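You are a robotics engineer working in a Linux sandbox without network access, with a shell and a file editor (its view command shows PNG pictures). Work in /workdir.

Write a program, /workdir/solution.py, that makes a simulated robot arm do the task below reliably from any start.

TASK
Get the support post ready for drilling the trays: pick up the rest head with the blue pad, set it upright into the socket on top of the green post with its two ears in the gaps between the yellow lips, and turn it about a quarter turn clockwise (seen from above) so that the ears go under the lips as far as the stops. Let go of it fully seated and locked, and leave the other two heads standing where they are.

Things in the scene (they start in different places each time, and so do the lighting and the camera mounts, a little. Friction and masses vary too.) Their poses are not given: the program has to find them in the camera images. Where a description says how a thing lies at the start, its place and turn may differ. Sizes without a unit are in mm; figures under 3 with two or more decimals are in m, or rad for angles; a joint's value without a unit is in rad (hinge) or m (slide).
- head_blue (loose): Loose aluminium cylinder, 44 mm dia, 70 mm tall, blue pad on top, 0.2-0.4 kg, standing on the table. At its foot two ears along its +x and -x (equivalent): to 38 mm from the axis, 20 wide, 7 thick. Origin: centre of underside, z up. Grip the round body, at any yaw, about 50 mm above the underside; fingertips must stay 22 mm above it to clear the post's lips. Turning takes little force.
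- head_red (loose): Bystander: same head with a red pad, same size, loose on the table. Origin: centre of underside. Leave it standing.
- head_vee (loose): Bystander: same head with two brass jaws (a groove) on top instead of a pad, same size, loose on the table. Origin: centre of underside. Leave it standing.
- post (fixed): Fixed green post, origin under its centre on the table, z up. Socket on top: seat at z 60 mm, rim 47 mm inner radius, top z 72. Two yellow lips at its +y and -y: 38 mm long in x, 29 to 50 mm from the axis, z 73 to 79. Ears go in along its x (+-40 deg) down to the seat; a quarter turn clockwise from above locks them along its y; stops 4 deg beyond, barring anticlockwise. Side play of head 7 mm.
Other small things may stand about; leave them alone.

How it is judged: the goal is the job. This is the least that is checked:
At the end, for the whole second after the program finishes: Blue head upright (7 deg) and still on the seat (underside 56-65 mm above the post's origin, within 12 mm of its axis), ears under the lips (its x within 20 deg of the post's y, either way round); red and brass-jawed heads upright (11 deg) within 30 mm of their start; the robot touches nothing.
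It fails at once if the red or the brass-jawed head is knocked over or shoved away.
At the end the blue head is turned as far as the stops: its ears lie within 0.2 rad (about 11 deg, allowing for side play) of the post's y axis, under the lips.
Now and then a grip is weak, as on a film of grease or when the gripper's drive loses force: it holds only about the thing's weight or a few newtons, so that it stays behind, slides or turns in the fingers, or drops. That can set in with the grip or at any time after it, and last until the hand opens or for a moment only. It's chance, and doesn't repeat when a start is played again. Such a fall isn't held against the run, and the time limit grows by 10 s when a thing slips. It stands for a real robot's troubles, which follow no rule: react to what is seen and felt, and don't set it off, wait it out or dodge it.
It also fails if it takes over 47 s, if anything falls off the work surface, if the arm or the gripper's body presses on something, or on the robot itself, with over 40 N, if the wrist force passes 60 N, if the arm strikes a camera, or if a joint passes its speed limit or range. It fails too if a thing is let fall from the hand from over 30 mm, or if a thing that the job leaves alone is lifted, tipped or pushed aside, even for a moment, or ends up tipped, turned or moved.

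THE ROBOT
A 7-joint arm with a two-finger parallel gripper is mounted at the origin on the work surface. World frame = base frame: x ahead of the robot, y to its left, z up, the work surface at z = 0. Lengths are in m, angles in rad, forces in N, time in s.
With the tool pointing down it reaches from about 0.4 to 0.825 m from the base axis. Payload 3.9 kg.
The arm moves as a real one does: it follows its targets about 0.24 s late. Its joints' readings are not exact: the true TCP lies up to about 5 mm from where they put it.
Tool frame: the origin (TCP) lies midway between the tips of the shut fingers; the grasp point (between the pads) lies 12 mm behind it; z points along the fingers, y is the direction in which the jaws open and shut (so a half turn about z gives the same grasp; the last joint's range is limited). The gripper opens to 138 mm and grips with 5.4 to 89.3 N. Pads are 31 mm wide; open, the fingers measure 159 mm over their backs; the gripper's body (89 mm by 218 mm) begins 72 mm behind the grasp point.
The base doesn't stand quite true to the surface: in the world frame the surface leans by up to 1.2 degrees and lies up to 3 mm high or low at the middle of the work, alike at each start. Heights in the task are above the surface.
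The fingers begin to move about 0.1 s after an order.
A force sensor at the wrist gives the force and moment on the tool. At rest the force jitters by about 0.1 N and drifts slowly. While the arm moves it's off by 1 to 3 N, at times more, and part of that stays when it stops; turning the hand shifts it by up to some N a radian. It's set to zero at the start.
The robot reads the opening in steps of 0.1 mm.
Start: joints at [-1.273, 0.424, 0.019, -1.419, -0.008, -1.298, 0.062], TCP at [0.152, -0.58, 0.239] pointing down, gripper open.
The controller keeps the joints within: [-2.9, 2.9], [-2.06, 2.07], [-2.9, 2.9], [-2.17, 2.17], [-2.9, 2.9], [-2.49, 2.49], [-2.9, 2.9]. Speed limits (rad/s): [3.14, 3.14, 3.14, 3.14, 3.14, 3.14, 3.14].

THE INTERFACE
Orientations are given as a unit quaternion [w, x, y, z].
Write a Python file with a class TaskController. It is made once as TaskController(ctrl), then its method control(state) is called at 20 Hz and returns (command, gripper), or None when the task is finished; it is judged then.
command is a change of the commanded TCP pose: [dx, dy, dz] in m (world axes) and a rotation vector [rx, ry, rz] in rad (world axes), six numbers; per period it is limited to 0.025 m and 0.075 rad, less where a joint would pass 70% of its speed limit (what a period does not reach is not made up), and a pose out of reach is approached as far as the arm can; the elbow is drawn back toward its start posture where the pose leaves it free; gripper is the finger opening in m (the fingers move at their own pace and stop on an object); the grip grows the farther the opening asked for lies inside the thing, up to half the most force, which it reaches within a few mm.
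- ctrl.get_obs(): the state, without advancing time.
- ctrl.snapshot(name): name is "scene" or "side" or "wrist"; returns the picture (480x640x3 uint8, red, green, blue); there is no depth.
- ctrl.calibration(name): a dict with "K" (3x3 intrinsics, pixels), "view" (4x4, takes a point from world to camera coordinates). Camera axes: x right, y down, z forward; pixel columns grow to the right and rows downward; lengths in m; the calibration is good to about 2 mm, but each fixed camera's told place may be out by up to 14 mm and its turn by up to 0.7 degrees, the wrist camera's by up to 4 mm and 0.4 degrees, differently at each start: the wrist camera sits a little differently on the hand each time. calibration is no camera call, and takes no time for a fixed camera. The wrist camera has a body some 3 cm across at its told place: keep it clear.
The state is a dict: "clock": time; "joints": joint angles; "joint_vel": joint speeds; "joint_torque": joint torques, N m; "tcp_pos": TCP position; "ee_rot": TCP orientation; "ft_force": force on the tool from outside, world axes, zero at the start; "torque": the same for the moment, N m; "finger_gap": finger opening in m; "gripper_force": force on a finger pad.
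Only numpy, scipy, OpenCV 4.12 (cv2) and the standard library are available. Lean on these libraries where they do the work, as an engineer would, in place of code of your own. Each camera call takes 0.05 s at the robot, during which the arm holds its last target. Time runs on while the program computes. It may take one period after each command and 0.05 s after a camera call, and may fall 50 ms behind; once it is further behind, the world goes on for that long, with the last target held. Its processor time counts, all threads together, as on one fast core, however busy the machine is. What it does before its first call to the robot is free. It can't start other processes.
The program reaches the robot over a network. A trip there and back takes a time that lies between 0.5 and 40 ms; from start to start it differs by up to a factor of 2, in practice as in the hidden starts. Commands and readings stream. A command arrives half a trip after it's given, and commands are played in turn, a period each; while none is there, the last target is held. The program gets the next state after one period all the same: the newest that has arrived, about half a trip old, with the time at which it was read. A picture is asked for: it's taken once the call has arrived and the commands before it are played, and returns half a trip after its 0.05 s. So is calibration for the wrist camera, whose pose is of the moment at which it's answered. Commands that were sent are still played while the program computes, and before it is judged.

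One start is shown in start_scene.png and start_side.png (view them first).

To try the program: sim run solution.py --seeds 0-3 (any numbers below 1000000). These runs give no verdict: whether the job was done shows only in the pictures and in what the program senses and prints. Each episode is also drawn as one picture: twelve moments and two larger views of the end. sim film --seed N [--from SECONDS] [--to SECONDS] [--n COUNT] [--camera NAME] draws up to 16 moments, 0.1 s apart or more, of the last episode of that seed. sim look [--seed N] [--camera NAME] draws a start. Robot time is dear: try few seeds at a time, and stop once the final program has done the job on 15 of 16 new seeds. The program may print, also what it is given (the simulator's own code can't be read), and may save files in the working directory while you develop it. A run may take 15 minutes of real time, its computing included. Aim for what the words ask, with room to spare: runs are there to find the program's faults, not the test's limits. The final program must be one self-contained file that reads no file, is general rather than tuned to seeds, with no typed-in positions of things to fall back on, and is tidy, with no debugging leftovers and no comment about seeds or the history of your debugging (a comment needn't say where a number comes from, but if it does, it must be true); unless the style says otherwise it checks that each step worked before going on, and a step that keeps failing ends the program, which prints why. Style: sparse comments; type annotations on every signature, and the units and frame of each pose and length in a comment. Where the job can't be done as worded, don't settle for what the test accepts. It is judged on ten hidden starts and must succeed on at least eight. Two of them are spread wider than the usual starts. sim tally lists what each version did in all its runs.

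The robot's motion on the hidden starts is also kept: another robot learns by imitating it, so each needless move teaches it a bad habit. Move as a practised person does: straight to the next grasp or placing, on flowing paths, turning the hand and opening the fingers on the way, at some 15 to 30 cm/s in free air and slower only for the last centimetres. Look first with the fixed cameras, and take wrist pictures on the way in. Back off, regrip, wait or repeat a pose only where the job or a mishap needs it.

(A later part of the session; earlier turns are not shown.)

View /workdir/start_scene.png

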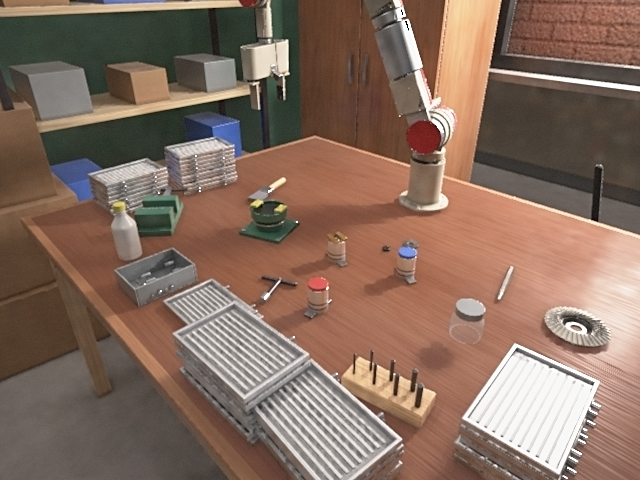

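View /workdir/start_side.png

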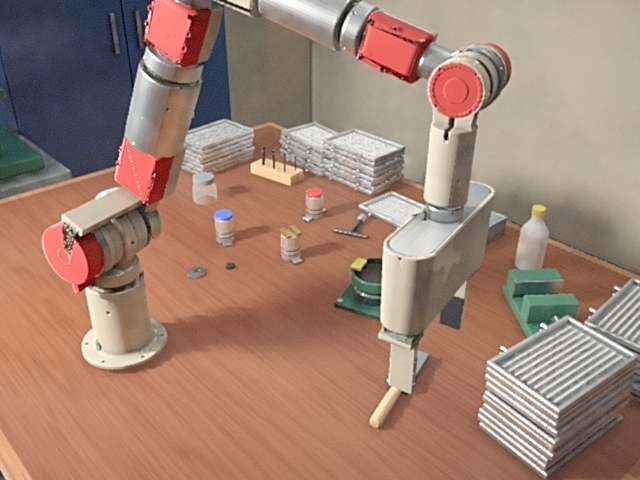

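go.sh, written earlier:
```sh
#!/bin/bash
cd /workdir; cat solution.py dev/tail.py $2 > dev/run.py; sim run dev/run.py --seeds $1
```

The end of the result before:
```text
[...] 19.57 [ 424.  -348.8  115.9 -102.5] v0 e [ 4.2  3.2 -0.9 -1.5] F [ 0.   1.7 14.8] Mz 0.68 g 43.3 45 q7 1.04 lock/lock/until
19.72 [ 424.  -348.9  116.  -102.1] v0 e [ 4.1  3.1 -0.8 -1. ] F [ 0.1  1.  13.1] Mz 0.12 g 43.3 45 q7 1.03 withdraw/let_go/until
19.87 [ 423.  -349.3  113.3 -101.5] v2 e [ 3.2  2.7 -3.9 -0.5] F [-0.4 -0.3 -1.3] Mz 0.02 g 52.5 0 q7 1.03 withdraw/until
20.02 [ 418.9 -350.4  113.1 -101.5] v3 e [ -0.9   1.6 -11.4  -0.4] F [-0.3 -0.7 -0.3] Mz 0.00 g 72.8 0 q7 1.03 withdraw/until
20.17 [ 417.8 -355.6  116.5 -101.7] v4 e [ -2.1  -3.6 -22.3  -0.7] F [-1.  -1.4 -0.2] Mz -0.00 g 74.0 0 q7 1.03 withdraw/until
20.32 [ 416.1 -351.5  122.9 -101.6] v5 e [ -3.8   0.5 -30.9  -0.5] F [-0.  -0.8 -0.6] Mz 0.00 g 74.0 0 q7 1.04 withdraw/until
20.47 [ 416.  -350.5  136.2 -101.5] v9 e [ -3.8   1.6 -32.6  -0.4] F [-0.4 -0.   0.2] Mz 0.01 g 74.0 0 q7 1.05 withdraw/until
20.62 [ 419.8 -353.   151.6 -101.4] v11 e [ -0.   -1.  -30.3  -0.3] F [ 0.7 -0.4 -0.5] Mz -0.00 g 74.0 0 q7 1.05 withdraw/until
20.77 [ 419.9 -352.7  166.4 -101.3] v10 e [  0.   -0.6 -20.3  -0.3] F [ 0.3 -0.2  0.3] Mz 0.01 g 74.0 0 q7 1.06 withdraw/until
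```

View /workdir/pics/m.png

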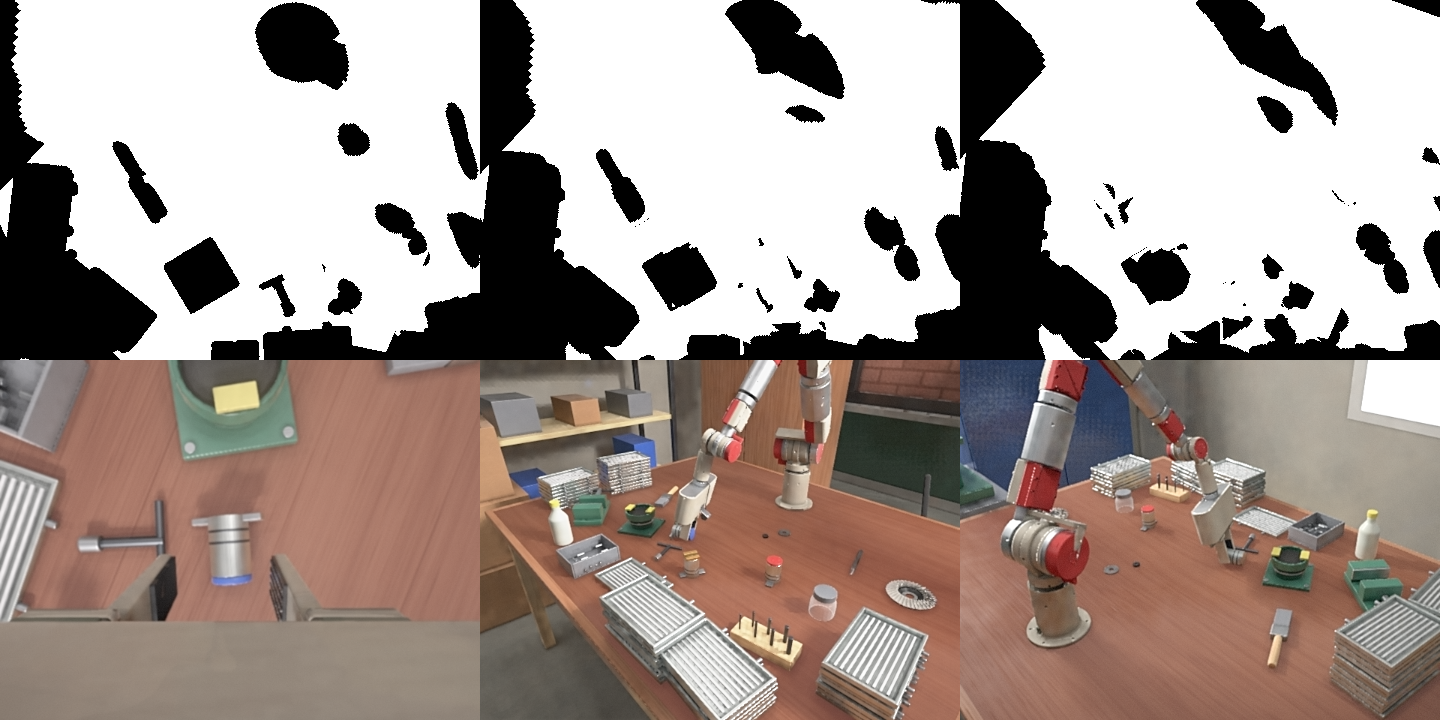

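```bash
cd /workdir; python3 - <<'E'
s=open('solution.py').read()
s=s.replace('''def standing_room(views: list[View], near: Array, pitch: float) -> Array | None:
    """A nearby hand pose at which the tilted hand can stand the head on bare table."""''','''def standing_room(views: list[View], vacated: list[Array], near: Array, pitch: float) -> Array | None:
    """A nearby hand pose at which the tilted hand can stand the head on bare table.

    vacated lists the places where the pictures show the head itself.
    """''')
s=s.replace("(0.0, 0.035, HEAD_HEIGHT - 0.004)","(0.0, 0.045, HEAD_HEIGHT - 0.004)")
s=s.replace('''    free = seen_free(views, cells)
''','''    free = seen_free(views, cells)
    for place in vacated:
        free |= np.linalg.norm(cells[..., :2] - place[:2], axis=-1) < EAR_REACH
''')
s=s.replace('''    def clearance(layers: slice, points: Array) -> Array:
        taken = binary_opening(~free[..., layers].all(axis=-1), np.ones((2, 2)))
        room = distance_transform_edt(~taken, sampling=cell)
''','''    flat = binary_opening(~free[..., 0], np.ones((2, 2)))
    tall = binary_opening(~free[..., 1:].all(axis=-1), np.ones((3, 3)))

    def clearance(taken: Array, points: Array) -> Array:
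        room = distance_transform_edt(~taken, sampling=cell)
''').replace("clearance(slice(0, 1),","clearance(flat,").replace("clearance(slice(1, 3),","clearance(tall,").replace("< EAR_REACH\n\n    flat","< EAR_REACH\n    flat")
s=s.replace("standing_room(arm.views[-10:], arm.goal, pitch)","standing_room(arm.views[-12:], self.gripped_at, arm.goal, pitch)")
s=s.replace("        self.steps = self.job()","        self.gripped_at: list[Array] = []  # hand poses\n        self.steps = self.job()")
s=s.replace('''did not close on the head")
''','''did not close on the head")
        self.gripped_at.append(arm.pose)
''')
s=s.replace('''        arm.go(spot[:2], yaw=spot[3], pitch=pitch, radius=0.53)
        yield from self.until(lambda: arm.time_left() < 0.2, 7.0, holding=True)
''','''        # Turning and tilting take turns: together they would pass the wrist's singularity.
        arm.go(spot[:2], yaw=spot[3], pitch=0.0, radius=0.53)
        yield from self.until(lambda: arm.time_left() < RAMP, 7.0, holding=True)
        arm.go(pitch=pitch)
        yield from self.until(lambda: arm.time_left() < 0.3, 4.0, holding=True)
''')
s=s.replace('''        yield from self.until(lambda: arm.time_left() < 0.4, 2.0)
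        return Placement''','''        yield from self.until(lambda: arm.time_left() < 0.6, 2.0)
        yield from self.straighten()
        return Placement''')
s=s.replace('''    def take_fallen(''','''    def straighten(self) -> Steps:
        self.arm.go(pitch=0.0)
        yield from self.until(lambda: self.arm.time_left() < RAMP, 4.0)

    def take_fallen(''')
a=s.index("        yield from self.until(lambda: not arm.strokes, 2.0)\n        for _ in range(3):"); b=s.index("            place = max(pads")
s=s[:a]+'''        if abs(arm.goal[4]) > PICK_TILT + 0.01:
            yield from self.until(lambda: arm.time_left() < 0.4, 2.0)
            yield from self.straighten()
        yield from self.until(lambda: not arm.strokes, 2.0)
        for _ in range(3):
            view = arm.look("wrist")
            # Ears that cannot be seen in the socket are already at least this far under the lips.
            head = self.sight_head(view, self.post.yaw - np.radians(65) if self.post else 0.0)
            if head:
                return head
            fallen = measure_fallen(view)
            if fallen:
                yield from self.take_fallen(fallen)
                return (yield from self.stand_up())
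            pads = spot_pads(view, GRIP_HEIGHT)
'''+s[b:]
s=s.replace("arm.pose[2] + 0.0008","arm.pose[2] + 0.0015")
open('solution.py','w').write(s)
E
cat > dev/g.py <<'E'
import sys; sys.path.insert(0,'/workdir')
import solution as S
from solution import *
import pickle
np.set_printoptions(precision=0,suppress=True,linewidth=200)
rows=[]
def tr(fr,ev,arg):
    if fr.f_code.co_name!='standing_room': return None
    if ev=='return': global L; L=dict(fr.f_locals)
    return tr
for r,n,vac in (('23511958',8,[(.547,.046),(.518,-.074)]),('23512060',9,[(.553,.144),(.451,-.174)]),('23031431',7,[(.647,.117),(.535,-.11)])):
  d=pickle.load(open(f'data/r{r}.pkl','rb')); V=[View(**p['v']) for p in d['pics']][:n]; t=[]
  for pitch in (-STAND_TILT,STAND_TILT):
    sys.settrace(tr); sp=standing_room(V,[np.array(v) for v in vac],np.r_[vac[1],0,0,0],pitch); sys.settrace(None)
    im=np.full((*L['flat'].shape,3),255,np.uint8); im[L['flat']]=190; im[L['tall']]=0; im=cv2.resize(im,None,fx=4,fy=4,interpolation=0)
    P=lambda p:(int((p[1]+.9)*500)+2,int((p[0]+.9)*500)+2)
    for q in L['poses'][L['spare']>.01]: cv2.line(im,P(q[:3]+hand_rotation(q).apply([0,0,-.04])),P(q),(0,200,0))
    if sp is not None: cv2.arrowedLine(im,P(sp[:3]+hand_rotation(sp).apply([0,0,-.2])),P(sp),(0,0,255),2)
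    print((L['spare']>.01).sum()); t.append(im[330:880,50:800])
  rows.append(np.hstack(t))
cv2.imwrite('pics/m.png',cv2.resize(np.vstack(rows),None,fx=.8,fy=.8))
E
python3 dev/g.py
```

View /workdir/pics/m.png

View /workdir/pics/part_0_3.png

```text
11
11
39
47
31
41
```

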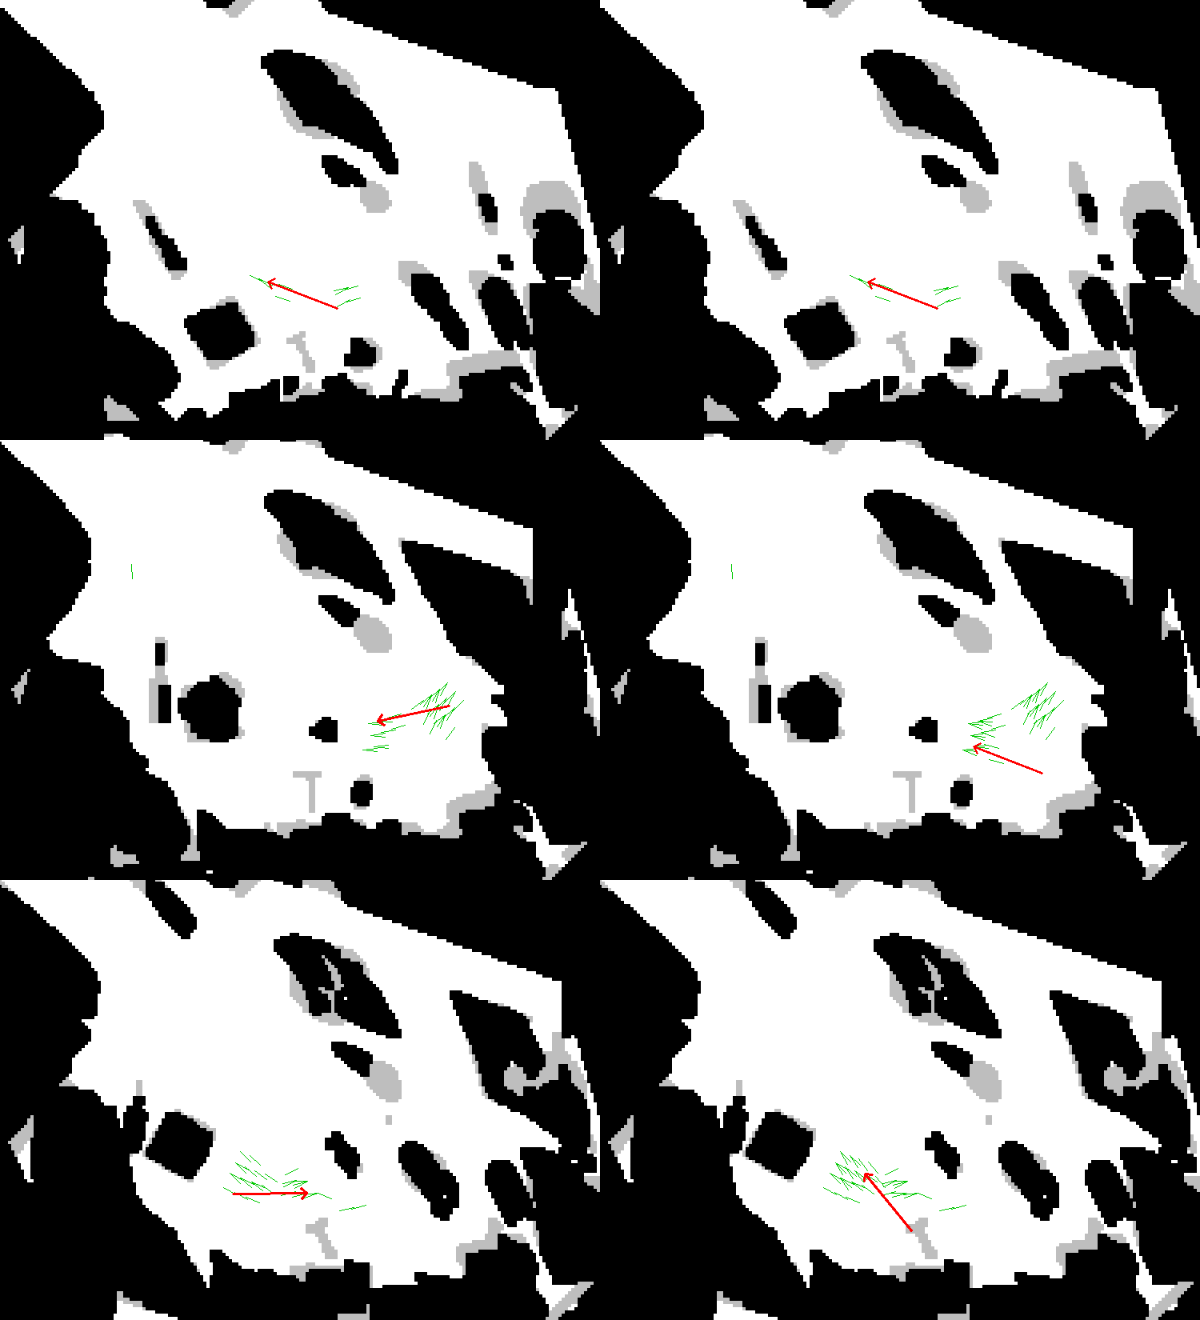

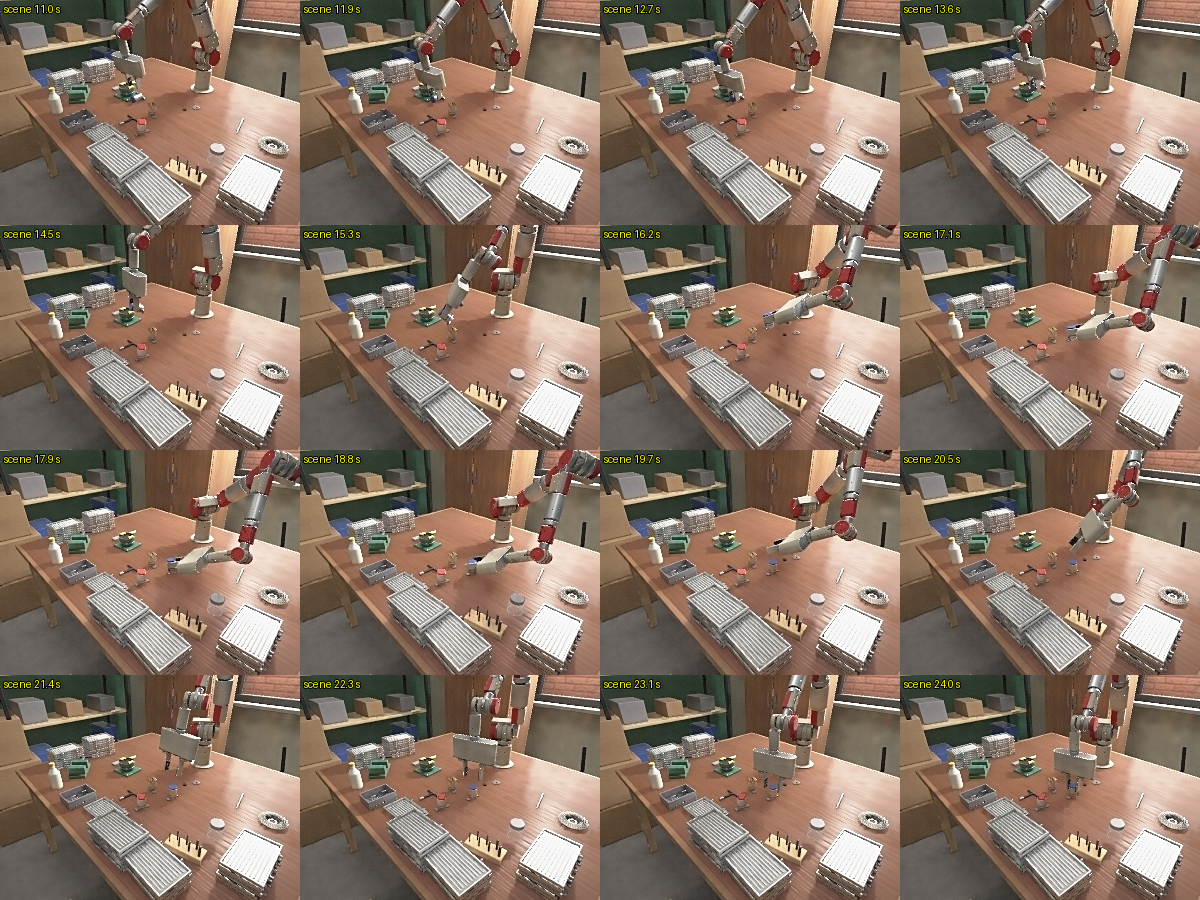

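```bash
cd /workdir; python3 - <<'E'
s=open('solution.py').read()
s=s.replace("(0.0, 0.045, HEAD_HEIGHT - 0.004)","(0.0, 0.045, HEAD_HEIGHT - 0.004, 0.085)")
s=s.replace("return poses[np.argmin(np.where(spare > 0.01, cost, np.inf))] if spare.max() > 0.01 else None","return poses[np.argmin(np.where(spare > 0.005, cost, np.inf))] if spare.max() > 0.005 else None")
open('solution.py','w').write(s)
E
python3 dev/g.py
cat > dev/inj.py <<'E'
_T2=TaskController
class TaskController(_T2):
    t0=None; n=0
    def hook(s,r):
        ph,when,cnt,op=INJ
        if s.t0 is None and ph in s.log[-1][4]: s.t0=s.arm.state['clock']
        if s.t0 and s.arm.state['clock']>=s.t0+when and s.n<cnt:
            s.n+=1; return r[0],op
        return r
E
inj(){ (echo "INJ=$2"; cat dev/inj.py) > dev/i.py; echo "== $2"; dev/go.sh $1 dev/i.py | grep -vE "contrast|spot_|1 run"; }
inj 4 "('lock',0.9,14,0.047)"; inj 5 "('seat',-0.0,5,0.047)"; inj 7 "('carry',0.0,16,0.047)"; inj 1 "('carry',1.7,5,0.047)"
```

```text
10
10
2
3
29
38
== ('lock',0.9,14,0.047)
seed 4: ran (22.08 s)
  peaks (forces smoothed over 0.04 s; joint_speed as a share of its limit): {'wrist_N': 12.4, 'joint_speed': 0.35}
  printed:
    id 23633297
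      3.51 #3 measure_head [448.4 -40.4   1. ] tool [  8.  -22.9 157.9]
      3.51 #3 measure_ears 14.0
      7.04 #4 measure_post [ 601.1 -152.6   -3.2] -29.2
      7.42 #5 measure_head None
      7.42 #5 measure_post [ 599.4 -150.7   -3.6] -28.7
      9.49 #6 measure_head None
      lock: turn left -12.3 maxMz 0.06 q7 2.41
    At 13.7 s: the stops were not felt, so the head has turned in the fingers
      14.97 #7 measure_head [ 596.6 -149.7   59. ] tool [ 1.8  2.1 88.5]
      14.97 #7 measure_ears -86.0
      16.20 #8 measure_head [ 596.5 -150.3   58. ] tool [  1.2   5.  101.1]
      16.20 #8 measure_ears -86.0
      lock: turn left 2.9 maxMz 0.28 q7 2.17
      20.77 #9 measure_head [ 596.1 -152.    58.4] tool [ 1.7 -0.6 97.7]
    The blue head is seated and locked.
seed 4 drawn, picture: /workdir/pics/film_16_4.png
== ('seat',-0.0,5,0.047)
seed 5: ran (27.32 s)
  peaks (forces smoothed over 0.04 s; joint_speed as a share of its limit): {'wrist_N': 55.64, 'joint_speed': 0.52}
  printed:
    id 23665712
      2.81 #2 measure_post [ 571.4 -251.9   -1.1] -15.0
      4.79 #3 measure_head [548.5 238.4  -1.9] tool [-17.2  -9.5 158.2]
      4.79 #3 measure_ears -70.0
      9.62 #4 measure_head None
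      9.62 #4 measure_post [ 574.7 -251.1   -0. ] -15.3
    At 10.1 s: the head slipped out of the fingers
      11.26 #5 measure_head None
      11.26 #5 measure_fallen [ 553.4 -287.7   22. ] 261.0
      13.39 #6 measure_fallen None
    At 13.4 s: lost sight of the fallen head
      14.32 #7 measure_head None
      14.32 #7 measure_fallen [ 588.4 -238.7   22. ] 270.0
      15.61 #8 measure_fallen [ 567.7 -256.9   22. ] 261.0
    At 17.3 s: the fingers met something on the way down
      18.49 #9 measure_head [ 565.5 -244.1   61.3] tool [28.4  2.3 77.2]
      18.49 #9 measure_ears 6.0
      20.02 #10 measure_head [ 568.3 -243.9   60.9] tool [ 3.3  2.1 97.9]
      20.02 #10 measure_ears 6.0
      lock: turn left 0.6 maxMz 0.45 q7 2.14
      26.01 #11 measure_head [ 569.4 -242.8   59.8] tool [-1.6  1.2 99. ]
    The blue head is seated and locked.
seed 5 drawn, picture: /workdir/pics/film_17_5.png
== ('carry',0.0,16,0.047)
seed 7: ran (23.77 s)
  peaks (forces smoothed over 0.04 s; joint_speed as a share of its limit): {'wrist_N': 17.22, 'joint_speed': 0.36}
  printed:
    id 23705902
      3.64 #2 measure_post [ 632.7 -202.9    0.1] -18.7
      5.22 #3 measure_head [353.9 243.7   1.8] tool [-21.5  -1.  156.7]
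      5.22 #3 measure_ears 64.0
    At 7.9 s: the head slipped out of the fingers
      9.05 #4 measure_head [351.8 242.1   1.9] tool [-31.   10.  152.9]
      9.05 #4 measure_ears 64.0
      11.07 #5 measure_head [351.8 242.9   0.3] tool [ -6.3  -2.6 155.4]
      11.07 #5 measure_ears 64.0
      15.96 #6 measure_head [ 620.9 -196.5  114.8] tool [-0.5  0.2 43.7]
      15.96 #6 measure_ears -18.0
      15.96 #6 measure_post [ 632.5 -205.5    0.8] -18.8
      17.98 #7 measure_head [ 633.1 -206.5   60.2] tool [-0.5  0.1 44.4]
      17.98 #7 measure_ears -18.0
      lock: turn left 0.5 maxMz 0.70 q7 2.14
      22.46 #8 measure_head [ 634.8 -201.4   63.2] tool [ -4.1   3.  103. ]
    The blue head is seated and locked.
seed 7 drawn, picture: /workdir/pics/film_18_7.png
== ('carry',1.7,5,0.047)
seed 1: ran (35.27 s, 0.21 s of it while the program computed)
  peaks (forces smoothed over 0.04 s; joint_speed as a share of its limit): {'wrist_N': 17.64, 'joint_speed': 0.38}
  printed:
    id 23736674
      2.52 #2 measure_post [ 588.3 -244.7    1. ] 31.0
      3.94 #3 measure_head [547.   45.8   3.7] tool [ -8.4 -39.2 154.6]
      3.94 #3 measure_ears -12.0
    At 8.3 s: the head slipped out of the fingers
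      9.47 #4 measure_head None
      9.47 #4 measure_fallen [ 656.6 -182.6   22. ] 285.0
      11.83 #5 measure_fallen [ 662.3 -180.4   22. ] 288.0
      14.28 #7 standing_room [  461.4  -132.3    50.  -1937.3 -1151.9]
      23.85 #8 measure_head [ 462.  -130.     4.3] tool [ -0.9  -6.6 134.8]
      23.85 #8 measure_ears -36.0
      27.73 #9 measure_head [ 578.1 -236.3  117.2] tool [ 0.2 -2.2 40.7]
      27.73 #9 measure_ears 26.0
      27.73 #9 measure_post [ 585.4 -250.3    1.1] 31.0
      29.54 #10 measure_head [ 585.7 -250.7   63.3] tool [ 0.6 -1.9 40.3]
      29.54 #10 measure_ears 30.0
      lock: turn left -0.9 maxMz 0.69 q7 0.41
      33.96 #11 measure_head [ 588.5 -248.4   62.7] tool [-2.2 -3.9 99. ]
    The blue head is seated and locked.
seed 1 drawn, picture: /workdir/pics/film_19_1.png
```

```bash
cd /workdir; python3 - <<'E'
import sys; sys.path.insert(0,'/workdir')
from solution import *
import pickle
t=[]
for r,ids in (('23633297',(2,5,6,7)),('23665712',(4,5,6,7,8,9)),('23736674',(4,5))):
    d=pickle.load(open(f'data/r{r}.pkl','rb'))
    for i in ids:
        im=d['pics'][i]['v']['image'][...,::-1]; t.append(cv2.resize(im[80:360,160:480] if i!=2 else im,(400,350),interpolation=cv2.INTER_CUBIC))
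cv2.imwrite('pics/m.png',np.vstack([np.hstack(t[i:i+4]) for i in (0,4,8)]))
E
python3 dev/log.py 23665712 16 18 1
```

View /workdir/pics/m.png

```text
16.01 [ 585.9 -221.3  130.3  -91.3] v4 e [6.9 7.2 8.7 3.5] F [ 0.2 -1.6  0.4] Mz -0.05 g 64.0 0 q7 1.09 recover/take_fallen/until
16.06 [ 585.1 -221.9  128.7  -91.8] v4 e [7.3 8.  8.9 3.7] F [ 0.5 -1.7  0.5] Mz -0.05 g 64.0 0 q7 1.10 recover/take_fallen/until
16.11 [ 584.4 -222.2  127.   -92.3] v4 e [7.9 8.9 8.9 3.8] F [ 0.5 -1.1  0.5] Mz -0.05 g 64.0 0 q7 1.10 recover/take_fallen/until
16.16 [ 583.5 -222.8  125.1  -92.9] v4 e [8.3 9.7 8.9 3.9] F [ 1.  -1.3 -0. ] Mz -0.08 g 64.0 0 q7 1.11 recover/take_fallen/until
16.21 [ 582.3 -224.   123.2  -93.5] v5 e [8.3 9.9 8.8 3.9] F [ 1.  -0.9  0.2] Mz -0.07 g 64.0 0 q7 1.11 recover/take_fallen/until
16.26 [ 580.8 -225.7  121.3  -94.1] v6 e [8.1 9.4 8.6 3.9] F [ 1.1 -1.1  0.3] Mz -0.07 g 64.0 0 q7 1.12 recover/take_fallen/until
16.31 [ 579.3 -227.7  119.3  -94.8] v6 e [7.6 8.6 8.1 3.8] F [ 0.8 -1.5  0.3] Mz -0.06 g 64.0 0 q7 1.12 recover/take_fallen/until
16.36 [ 577.8 -229.3  117.4  -95.5] v6 e [6.7 7.6 7.1 3.4] F [ 0.5 -1.2  0.6] Mz -0.06 g 64.0 0 q7 1.13 recover/take_fallen/until
16.41 [ 576.5 -230.7  115.4  -96.1] v5 e [5.6 6.4 5.4 2.9] F [ 0.7 -1.5  0.7] Mz -0.06 g 64.0 0 q7 1.13 recover/take_fallen/until
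16.46 [ 575.1 -232.1  113.5  -96.8] v5 e [4.3 5.1 3.5 2.2] F [ 1.6 -0.9  0.2] Mz -0.06 g 64.0 0 q7 1.14 recover/take_fallen/until
16.51 [ 573.9 -233.4  111.7  -97.4] v5 e [3.  3.7 1.7 1.6] F [ 0.8 -1.   0.4] Mz -0.07 g 64.0 0 q7 1.14 recover/take_fallen/until
16.56 [ 572.7 -234.6  110.3  -97.9] v4 e [1.9 2.6 0.3 1.1] F [ 0.8 -1.3 -0.8] Mz -0.04 g 64.0 0 q7 1.15 recover/take_fallen/until
16.61 [ 572.  -235.5  109.7  -98.3] v3 e [1.1 1.6 0.1 0.7] F [ 1.  -1.  -0.3] Mz -0.06 g 64.0 0 q7 1.15 recover/take_fallen/descend/until
16.66 [ 571.6 -236.2  109.5  -98.6] v2 e [0.7 0.9 0.9 0.4] F [ 0.4 -0.9  0.5] Mz -0.05 g 64.0 0 q7 1.15 recover/take_fallen/descend/until
16.71 [ 571.2 -236.7  109.4  -98.8] v1 e [0.4 0.4 2.6 0.2] F [ 0.9 -0.7  0.3] Mz -0.06 g 64.0 0 q7 1.15 recover/take_fallen/descend/until
16.76 [ 570.9 -237.4  109.4  -99. ] v2 e [ 0.  -0.3  5.1 -0. ] F [ 0.2 -1.3  0.9] Mz -0.07 g 64.0 0 q7 1.16 recover/take_fallen/descend/until
16.81 [ 570.6 -238.1  109.3  -99.2] v2 e [-0.3 -1.   8.2 -0.2] F [-0.1 -1.5  1. ] Mz -0.06 g 64.0 0 q7 1.16 recover/take_fallen/descend/until
16.86 [ 570.3 -238.7  108.9  -99.3] v1 e [-0.6 -1.5 11.7 -0.3] F [ 0.4 -1.2  0.8] Mz -0.03 g 64.0 0 q7 1.16 recover/take_fallen/descend/until
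16.91 [ 570.  -239.2  108.2  -99.4] v2 e [-0.9 -2.1 15.7 -0.4] F [ 0.4 -1.5  0.2] Mz -0.05 g 64.0 0 q7 1.16 recover/take_fallen/descend/until
16.96 [ 570.1 -239.3  107.5  -99.5] v1 e [-0.8 -2.2 20.4 -0.5] F [ 0.4 -1.3  0.5] Mz -0.06 g 64.0 0 q7 1.16 recover/take_fallen/descend/until
17.01 [ 570.6 -239.   106.7  -99.5] v2 e [-0.3 -1.8 25.6 -0.5] F [ 1.1 -0.8  1.2] Mz -0.05 g 64.0 0 q7 1.16 recover/take_fallen/descend/until
17.06 [ 571.1 -238.5  105.7  -99.5] v3 e [ 0.3 -1.4 30.6 -0.5] F [ 0.8 -1.   0.4] Mz -0.06 g 64.0 0 q7 1.16 recover/take_fallen/descend/until
17.11 [ 571.7 -238.5  103.9  -99.5] v4 e [ 0.8 -1.4 34.9 -0.5] F [ 0.8 -1.   1.8] Mz -0.05 g 64.0 0 q7 1.16 recover/take_fallen/descend/until
17.16 [ 572.  -238.6  100.2  -99.5] v7 e [ 1.1 -1.5 37.3 -0.5] F [ 2.1 -1.5  1.5] Mz -0.06 g 64.0 0 q7 1.16 recover/take_fallen/descend/until
17.21 [ 571.6 -238.3   95.2  -99.4] v10 e [ 0.7 -1.2 38.4 -0.4] F [-0.1 -1.9  6.6] Mz -0.07 g 64.0 5 q7 1.16 recover/take_fallen/descend/until
17.26 [ 571.4 -237.9   93.8 -100. ] v3 e [ 0.5 -0.8 36.5 -1. ] F [-2.4 -2.9 27.1] Mz 0.04 g 64.0 13 q7 1.16 recover/until
17.31 [ 571.5 -238.5   92.4  -99.9] v3 e [ 0.7 -1.4 33.6 -0.9] F [-5.5 -1.4 45. ] Mz 0.21 g 64.2 23 q7 1.16 recover/until
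17.36 [ 572.  -239.1   90.8  -99.6] v4 e [ 1.1 -2.  29.6 -0.6] F [-9.8  2.3 46.6] Mz 0.45 g 64.3 23 q7 1.15 recover/until
17.41 [ 571.8 -247.6   85.3  -99.7] v21 e [  0.9 -10.5  20.8  -0.7] F [-7.1 -7.5 38.1] Mz -0.05 g 65.3 18 q7 1.15 recover/until
17.46 [ 572.8 -251.7   81.8 -100.7] v11 e [  1.9 -14.6  12.9  -1.7] F [-8.8 -5.4 49.5] Mz -0.02 g 70.1 52 q7 1.16 recover/until
17.51 [ 572.8 -251.6   81.8 -100.7] v0 e [  2.  -14.5   7.6  -1.7] F [-10.2  -4.4  44.4] Mz -0.34 g 70.1 53 q7 1.16 recover/until
17.56 [ 572.8 -251.7   81.8 -100.8] v0 e [  1.9 -14.5   1.3  -1.8] F [-8.9 -1.8 49.4] Mz 0.00 g 70.1 53 q7 1.16 recover/until
17.61 [ 572.8 -251.7   81.8 -100.7] v0 e [  2.  -14.6  -5.9  -1.7] F [-10.5  -2.2  50.1] Mz -0.19 g 70.1 54 q7 1.16 recover/until
17.66 [ 572.8 -251.7   81.8 -100.8] v0 e [  1.9 -14.6 -13.8  -1.7] F [-10.1  -1.5  50.2] Mz -0.08 g 70.1 54 q7 1.16 recover/until
17.71 [ 572.8 -251.7   81.9 -100.8] v0 e [  1.9 -14.5 -21.7  -1.8] F [-6.6 -2.9 38.8] Mz -0.23 g 70.1 52 q7 1.16 recover/until
17.76 [ 572.8 -251.7   82.  -100.8] v0 e [  1.9 -14.5 -29.5  -1.8] F [-2.4 -4.2 30.4] Mz -0.31 g 70.1 51 q7 1.16 recover/until
17.81 [ 572.7 -251.6   82.  -100.8] v0 e [  1.8 -14.5 -37.4  -1.8] F [ 6.5 -8.5 17.2] Mz -0.56 g 70.2 49 q7 1.16 recover/until
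17.86 [ 572.7 -251.5   82.3 -100.8] v0 e [  1.8 -14.4 -45.1  -1.8] F [ 12.4 -10.8  -4. ] Mz -0.73 g 70.2 46 q7 1.17 recover/until
17.91 [ 572.7 -251.5   82.5 -100.8] v1 e [  1.8 -14.4 -52.8  -1.8] F [ 17.2 -12.8 -23.9] Mz -0.94 g 70.2 44 q7 1.17 recover/until
17.96 [ 572.7 -251.4   83.  -100.8] v1 e [  1.8 -14.3 -59.8  -1.8] F [ 21.  -14.4 -43.6] Mz -1.23 g 70.3 40 q7 1.17 recover/until
```

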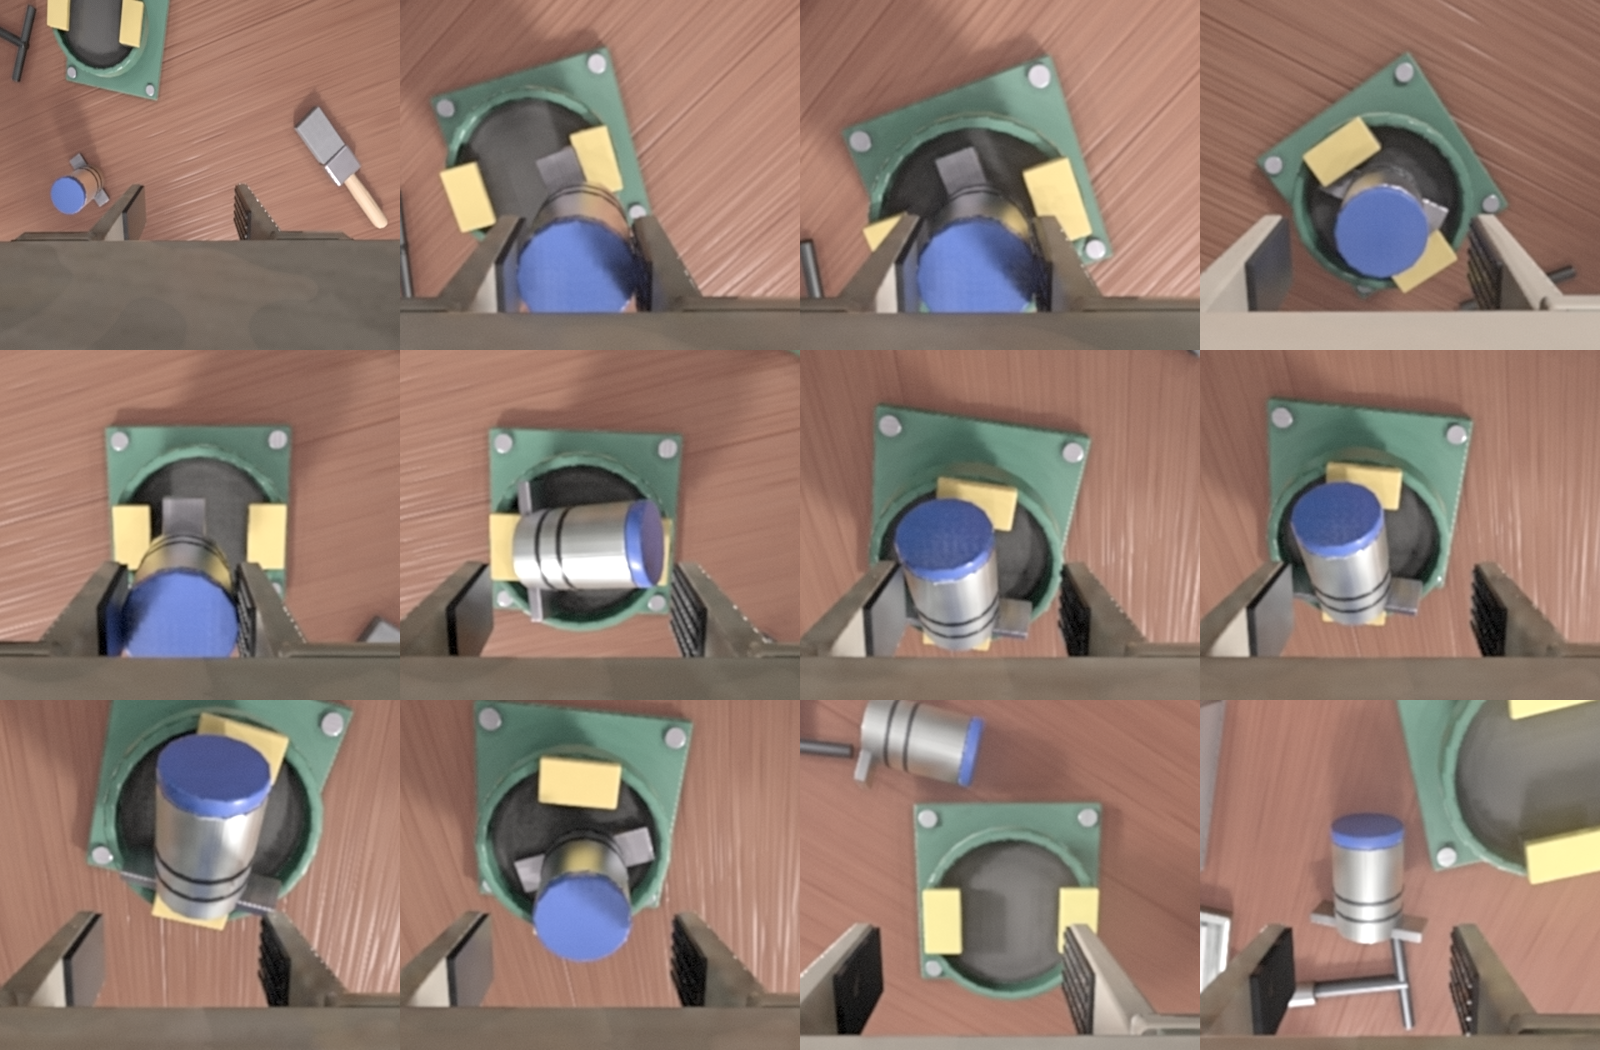

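```bash
cd /workdir; python3 - <<'E'
s=open('solution.py').read()
def rep(a,b):
    global s
    assert s.count(a)==1,(a,s.count(a)); s=s.replace(a,b)
rep('''    def visible(self, points: Array, solids: list[Array]) -> Array:
        """Which points are in the picture and not behind one of the convex solids."""
        clear = np.pad(np.ones(self.image.shape[:2], np.uint8)[1:-1, 1:-1], 1)
        for solid in solids:
            cv2.fillConvexPoly(clear, cv2.convexHull(self.project(solid).round().astype(np.int32)), 0)
''','''    def uncovered(self, solids: list[Array]) -> Array:
        """Mask of the pixels that none of the convex solids covers."""
        clear = np.pad(np.ones(self.image.shape[:2], np.uint8)[1:-1, 1:-1], 1)
        for solid in solids:
            cv2.fillConvexPoly(clear, cv2.convexHull(self.project(solid).round().astype(np.int32)), 0)
        return clear

    def visible(self, points: Array, solids: list[Array]) -> Array:
        clear = self.uncovered(solids)
''')
a=s.index("    def hand_solids"); b=s.index("def body_solid")
s=s[:a]+'''    def gripper_solid(self) -> Array:
        """What the gripper's body hides from the wrist camera; figures in the tool frame, m."""
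        return transform(self.tool, box((-0.045, 0.015), (-0.11, 0.11), (-0.075,)))

    def hand_solids(self) -> list[Array]:
        half = self.finger_gap / 2
        fingers = [box((-0.014, 0.014), (s * (half - 0.001), s * (half + 0.012)), (-0.08, 0.0)) for s in (1, -1)]
        return [transform(self.tool, finger) for finger in fingers] + [self.gripper_solid()]


'''+s[b:]
rep('''    inside = cv2.distanceTransform(view.mask(blue, 0.12), cv2.DIST_L2, 5)
    _, radius, _, centre = cv2.minMaxLoc(inside)
''','''    solids = [view.gripper_solid()]
    pad, clear = view.mask(blue, 0.12), view.uncovered(solids)
    inside = cv2.distanceTransform(pad | (1 - clear), cv2.DIST_L2, 5)
    _, radius, _, centre = cv2.minMaxLoc(inside, pad & clear)
''')
rep("np.array([0.02, 0.02, 0.05, 0.0, 0.0]), [])\n    return head.origin if matched > 0.7 else None","np.array([0.02, 0.02, 0.05, 0.0, 0.0]), solids)\n    seen = view.visible(head.place(outline), solids).mean()\n    return head.origin if matched > max(0.68 * seen, 0.4) else None")
rep('''def measure_fallen(view: View) -> Placement | None:
    """The head lying on the table: the pad's centre, and the heading from foot to pad."""
    pads = spot_pads(view, 1.5 * HEAD_RADIUS)
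    if not pads:
        return None
''','''def best_pad(view: View, height: float) -> Array | None:
    pads = spot_pads(view, height)
    return max(pads, key=lambda pad: pad[0])[1] if pads else None


def measure_fallen(view: View, post: Placement | None) -> Placement | None:
    """The head lying on the table or on the post: the pad's centre and the heading from foot to pad."""
    level, metal, scale = LIP_TOP + 0.018, silver, 300
    pad = best_pad(view, level + HEAD_RADIUS / 2)
    if pad is None or post is None or np.linalg.norm((pad - post.origin)[:2]) > 0.06:
        level, metal, scale = HEAD_RADIUS, grey, 1
        pad = best_pad(view, level + HEAD_RADIUS / 2)
    if pad is None:
        return None
''')
rep("best = Placement(np.r_[max(pads, key=lambda pad: pad[0])[1][:2], HEAD_RADIUS], 0.0)","best = Placement(np.r_[pad[:2], level], 0.0)")
rep("mean(grey, body) - mean(grey, beside) +","(mean(metal, body) - mean(metal, beside)) / scale +")
rep('''        top, pads = head.origin + UP * HEAD_HEIGHT, []''','''        top, pad = head.origin + UP * HEAD_HEIGHT, None''')
rep('''            if not pads and self.in_view(top, 0.03, 0.2):
                pads = spot_pads((yield from arm.glance()), top[2])
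                self.next_look = arm.now + 0.3
                if pads:
                    arm.go(max(pads, key=lambda pad: pad[0])[1][:2])''','''            if pad is None and self.in_view(top, 0.03, 0.2):
                pad = best_pad((yield from arm.glance()), top[2])
                self.next_look = arm.now + 0.3
                if pad is not None:
                    arm.go(pad[:2])''')
rep('''            pads = spot_pads(view, GRIP_HEIGHT)
            place = max(pads, key=lambda pad: pad[0])[1] if pads else self.survey().origin
''','''            place = best_pad(view, GRIP_HEIGHT)
            if place is None:
                place = self.survey().origin
''')
rep("fallen = measure_fallen(view)","fallen = measure_fallen(view, self.post)")
a=s.index("    def take_fallen"); b=s.index("    def stand_up")
s=s[:a]+'''    def hover_over_fallen(self, head: Placement, height: float, near: float) -> Steps:
        """Come to a height (m) over the lying head's grip, jaws across it, the hand leaning toward the pad."""
        arm = self.arm
        grip = head.place(np.array([GRIP_HEIGHT - HEAD_HEIGHT, 0.0, 0.0]))
        yaw = hand_yaw(head.yaw, near, grip)
        arm.go(grip[:2], height, yaw, PICK_TILT * np.sign(np.cos(yaw - head.yaw)))
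        yield from self.until(lambda: arm.time_left() < 0.1 and arm.off_goal(3) < 0.006, 6.0)

    def take_fallen(self, rough: Placement) -> Steps:
        arm = self.arm
        arm.opening = NARROW
        azimuth = heading(rough.origin)
        yield from self.hover_over_fallen(rough, rough.origin[2] + 0.11, np.clip(arm.goal[3], azimuth - 0.3, azimuth + 0.3))
        head = measure_fallen(arm.look("wrist"), self.post)
        if head is None:
            raise Mishap("lost sight of the fallen head")
        yield from self.hover_over_fallen(head, max(head.origin[2] + 0.055, 0.105), arm.goal[3])
        yield from self.descend(head.origin[2] + 0.002, 0.045)
        yield from self.close()

'''+s[b:]
rep('''    def descend(self, height: float) -> Steps:
        """Lower the open fingers round the head."""''','''    def descend(self, height: float, speed: float) -> Steps:
        """Lower the open fingers round the head, to a hand height (m) at a speed (m/s)."""''')
rep("(arm.goal[2] - height) / 0.2)","(arm.goal[2] - height) / speed)")
rep("self.push()[2] > 8, 3.0)","self.push()[2] > 8, 4.0)")
rep("self.descend(head.origin[2] + GRIP_HEIGHT)","self.descend(head.origin[2] + GRIP_HEIGHT, 0.2 if head.origin[2] < 0.02 else 0.06)")
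rep('''        yield from self.let_go(max(arm.goal[2], TRAVEL_HEIGHT if over_post else 0.135))
''','''        if np.linalg.norm(self.push()[:3]) > 8:
            arm.base[:3] = arm.pose[:3] + 0.004 * self.push()[:3] / np.linalg.norm(self.push()[:3])
        yield from self.let_go(max(arm.goal[2], TRAVEL_HEIGHT if over_post else 0.135))
''')
rep('''        self.arm.opening = OPEN
        yield from self.until(lambda: self.arm.state["finger_gap"] > 0.048, 1.0)''','''        if self.arm.opening == SHUT:
            self.arm.opening = OPEN
        yield from self.until(lambda: self.arm.state["finger_gap"] > 0.048, 1.0)''')
rep('''        arm = self.arm
        yield from self.approach(rough)''','''        arm = self.arm
        arm.opening = OPEN
        yield from self.approach(rough)''')
rep('''    flat = binary_opening(~free[..., 0], np.ones((2, 2)))
    tall = binary_opening(~free[..., 1:].all(axis=-1), np.ones((3, 3)))
''','''    flat = binary_opening(~free[..., 0], np.ones((2, 2)))
    tall = binary_opening(~free[..., 1:], np.ones((3, 3, 1))).any(axis=-1)
''')
open('solution.py','w').write(s)
E
python3 dev/g.py; cat > dev/h.py <<'E'
import sys; sys.path.insert(0,'/workdir')
import solution as S
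from solution import *
import pickle,glob
np.set_printoptions(precision=1,suppress=True,linewidth=200)
fo=S.fit_outline
def f(*a):
    r=fo(*a); f.m=r[1]; f.seen=a[0].visible(r[0].place(a[2]),a[6]).mean(); return r
S.fit_outline=f
for fn in sorted(glob.glob('data/r*.pkl')):
    if len(sys.argv)>1 and not any(a in fn for a in sys.argv[1:]): continue
    out=[]
    for i,p in enumerate(pickle.load(open(fn,'rb'))['pics'][:13]):
        if p['n']!='wrist': continue
        v=View(**p['v']); f.m=None; o=measure_head(v)
        if f.m is not None: out.append(f"{i}{p['tag'][:3]}:{f.m:.2f}/{f.seen:.2f}"+('X' if o is None else f"({transform(np.linalg.inv(v.tool),o)[2]*1e3:.1f})" if p['tag'] in('aim','seat') else ''))
    print(fn[6:14],*out)
V=[View(**p['v']) for p in pickle.load(open('data/r23665712.pkl','rb'))['pics']]
for i in (5,6,7,8):
    h=measure_fallen(V[i],Placement(np.array([.5747,-.2511,0]),-.26)); print(h and (h.origin*1e3,np.degrees(h.yaw)))
E
python3 dev/h.py
```

View /workdir/pics/m.png

```text
12
12
2
3
30
39
22951873 3pic:1.00/1.00 4pic:1.00/1.00 5aim:0.38/0.58X 6sea:0.44/0.58(25.8) 7wit:0.96/1.00
23031425 3app:1.00/1.00 4pic:1.00/1.00
23031431 3pic:1.00/1.00
23031472 2app:1.00/1.00 3pic:1.00/1.00
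23463804 3pic:1.00/1.00 4aim:0.56/0.62(43.0) 5sea:0.33/0.58X 6wit:0.88/1.00
23463827 3app:1.00/1.00 4pic:1.00/1.00 5aim:0.50/0.65(41.2) 6sea:0.33/0.60X 7wit:1.00/1.00
23463871 3pic:1.00/1.00 4aim:0.50/0.60(44.9) 5sea:0.52/0.60(42.3) 6wit:1.00/1.00
23511958 3pic:1.00/1.00
23512060 3app:1.00/1.00 4pic:1.00/1.00 9pic:1.00/1.00 10aim:0.50/0.65(42.4) 11sea:0.40/0.60X 12wit:1.00/1.00
23512160 3pic:1.00/1.00 4rec:1.00/1.00 5pic:1.00/1.00 6aim:0.38/0.56X 7sea:0.35/0.56X 8wit:0.79/1.00
23633297 2app:1.00/1.00 3pic:1.00/1.00 4wat:0.48/0.65 5aim:0.54/0.65(44.8) 6sea:0.56/0.67(45.2) 7rec:1.00/1.00 8pic:0.96/1.00 9wit:1.00/1.00
23665712 3pic:1.00/1.00 4aim:0.50/0.65(44.0) 5rec:0.50/1.00X 6tak:0.58/1.00X 7rec:0.54/1.00X 8tak:0.38/1.00X 9rec:1.00/1.00 10pic:1.00/1.00 11wit:0.73/1.00
23705902 3pic:1.00/1.00 4rec:1.00/1.00 5pic:1.00/1.00 6aim:0.56/0.67(46.0) 7sea:0.56/0.67(45.9) 8wit:1.00/1.00
23736674 3pic:1.00/1.00 5tak:0.56/1.00X 8pic:1.00/1.00 9aim:0.52/0.65(42.9) 10sea:0.54/0.65(41.8) 11wit:1.00/1.00
(array([ 576.8, -285.4,   97. ]), np.float64(261.0))
(array([ 572.3, -285.6,   97. ]), np.float64(276.0))
(array([ 572.4, -286.3,   97. ]), np.float64(270.0))
(array([ 571.1, -287.5,   97. ]), np.float64(261.0))
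```

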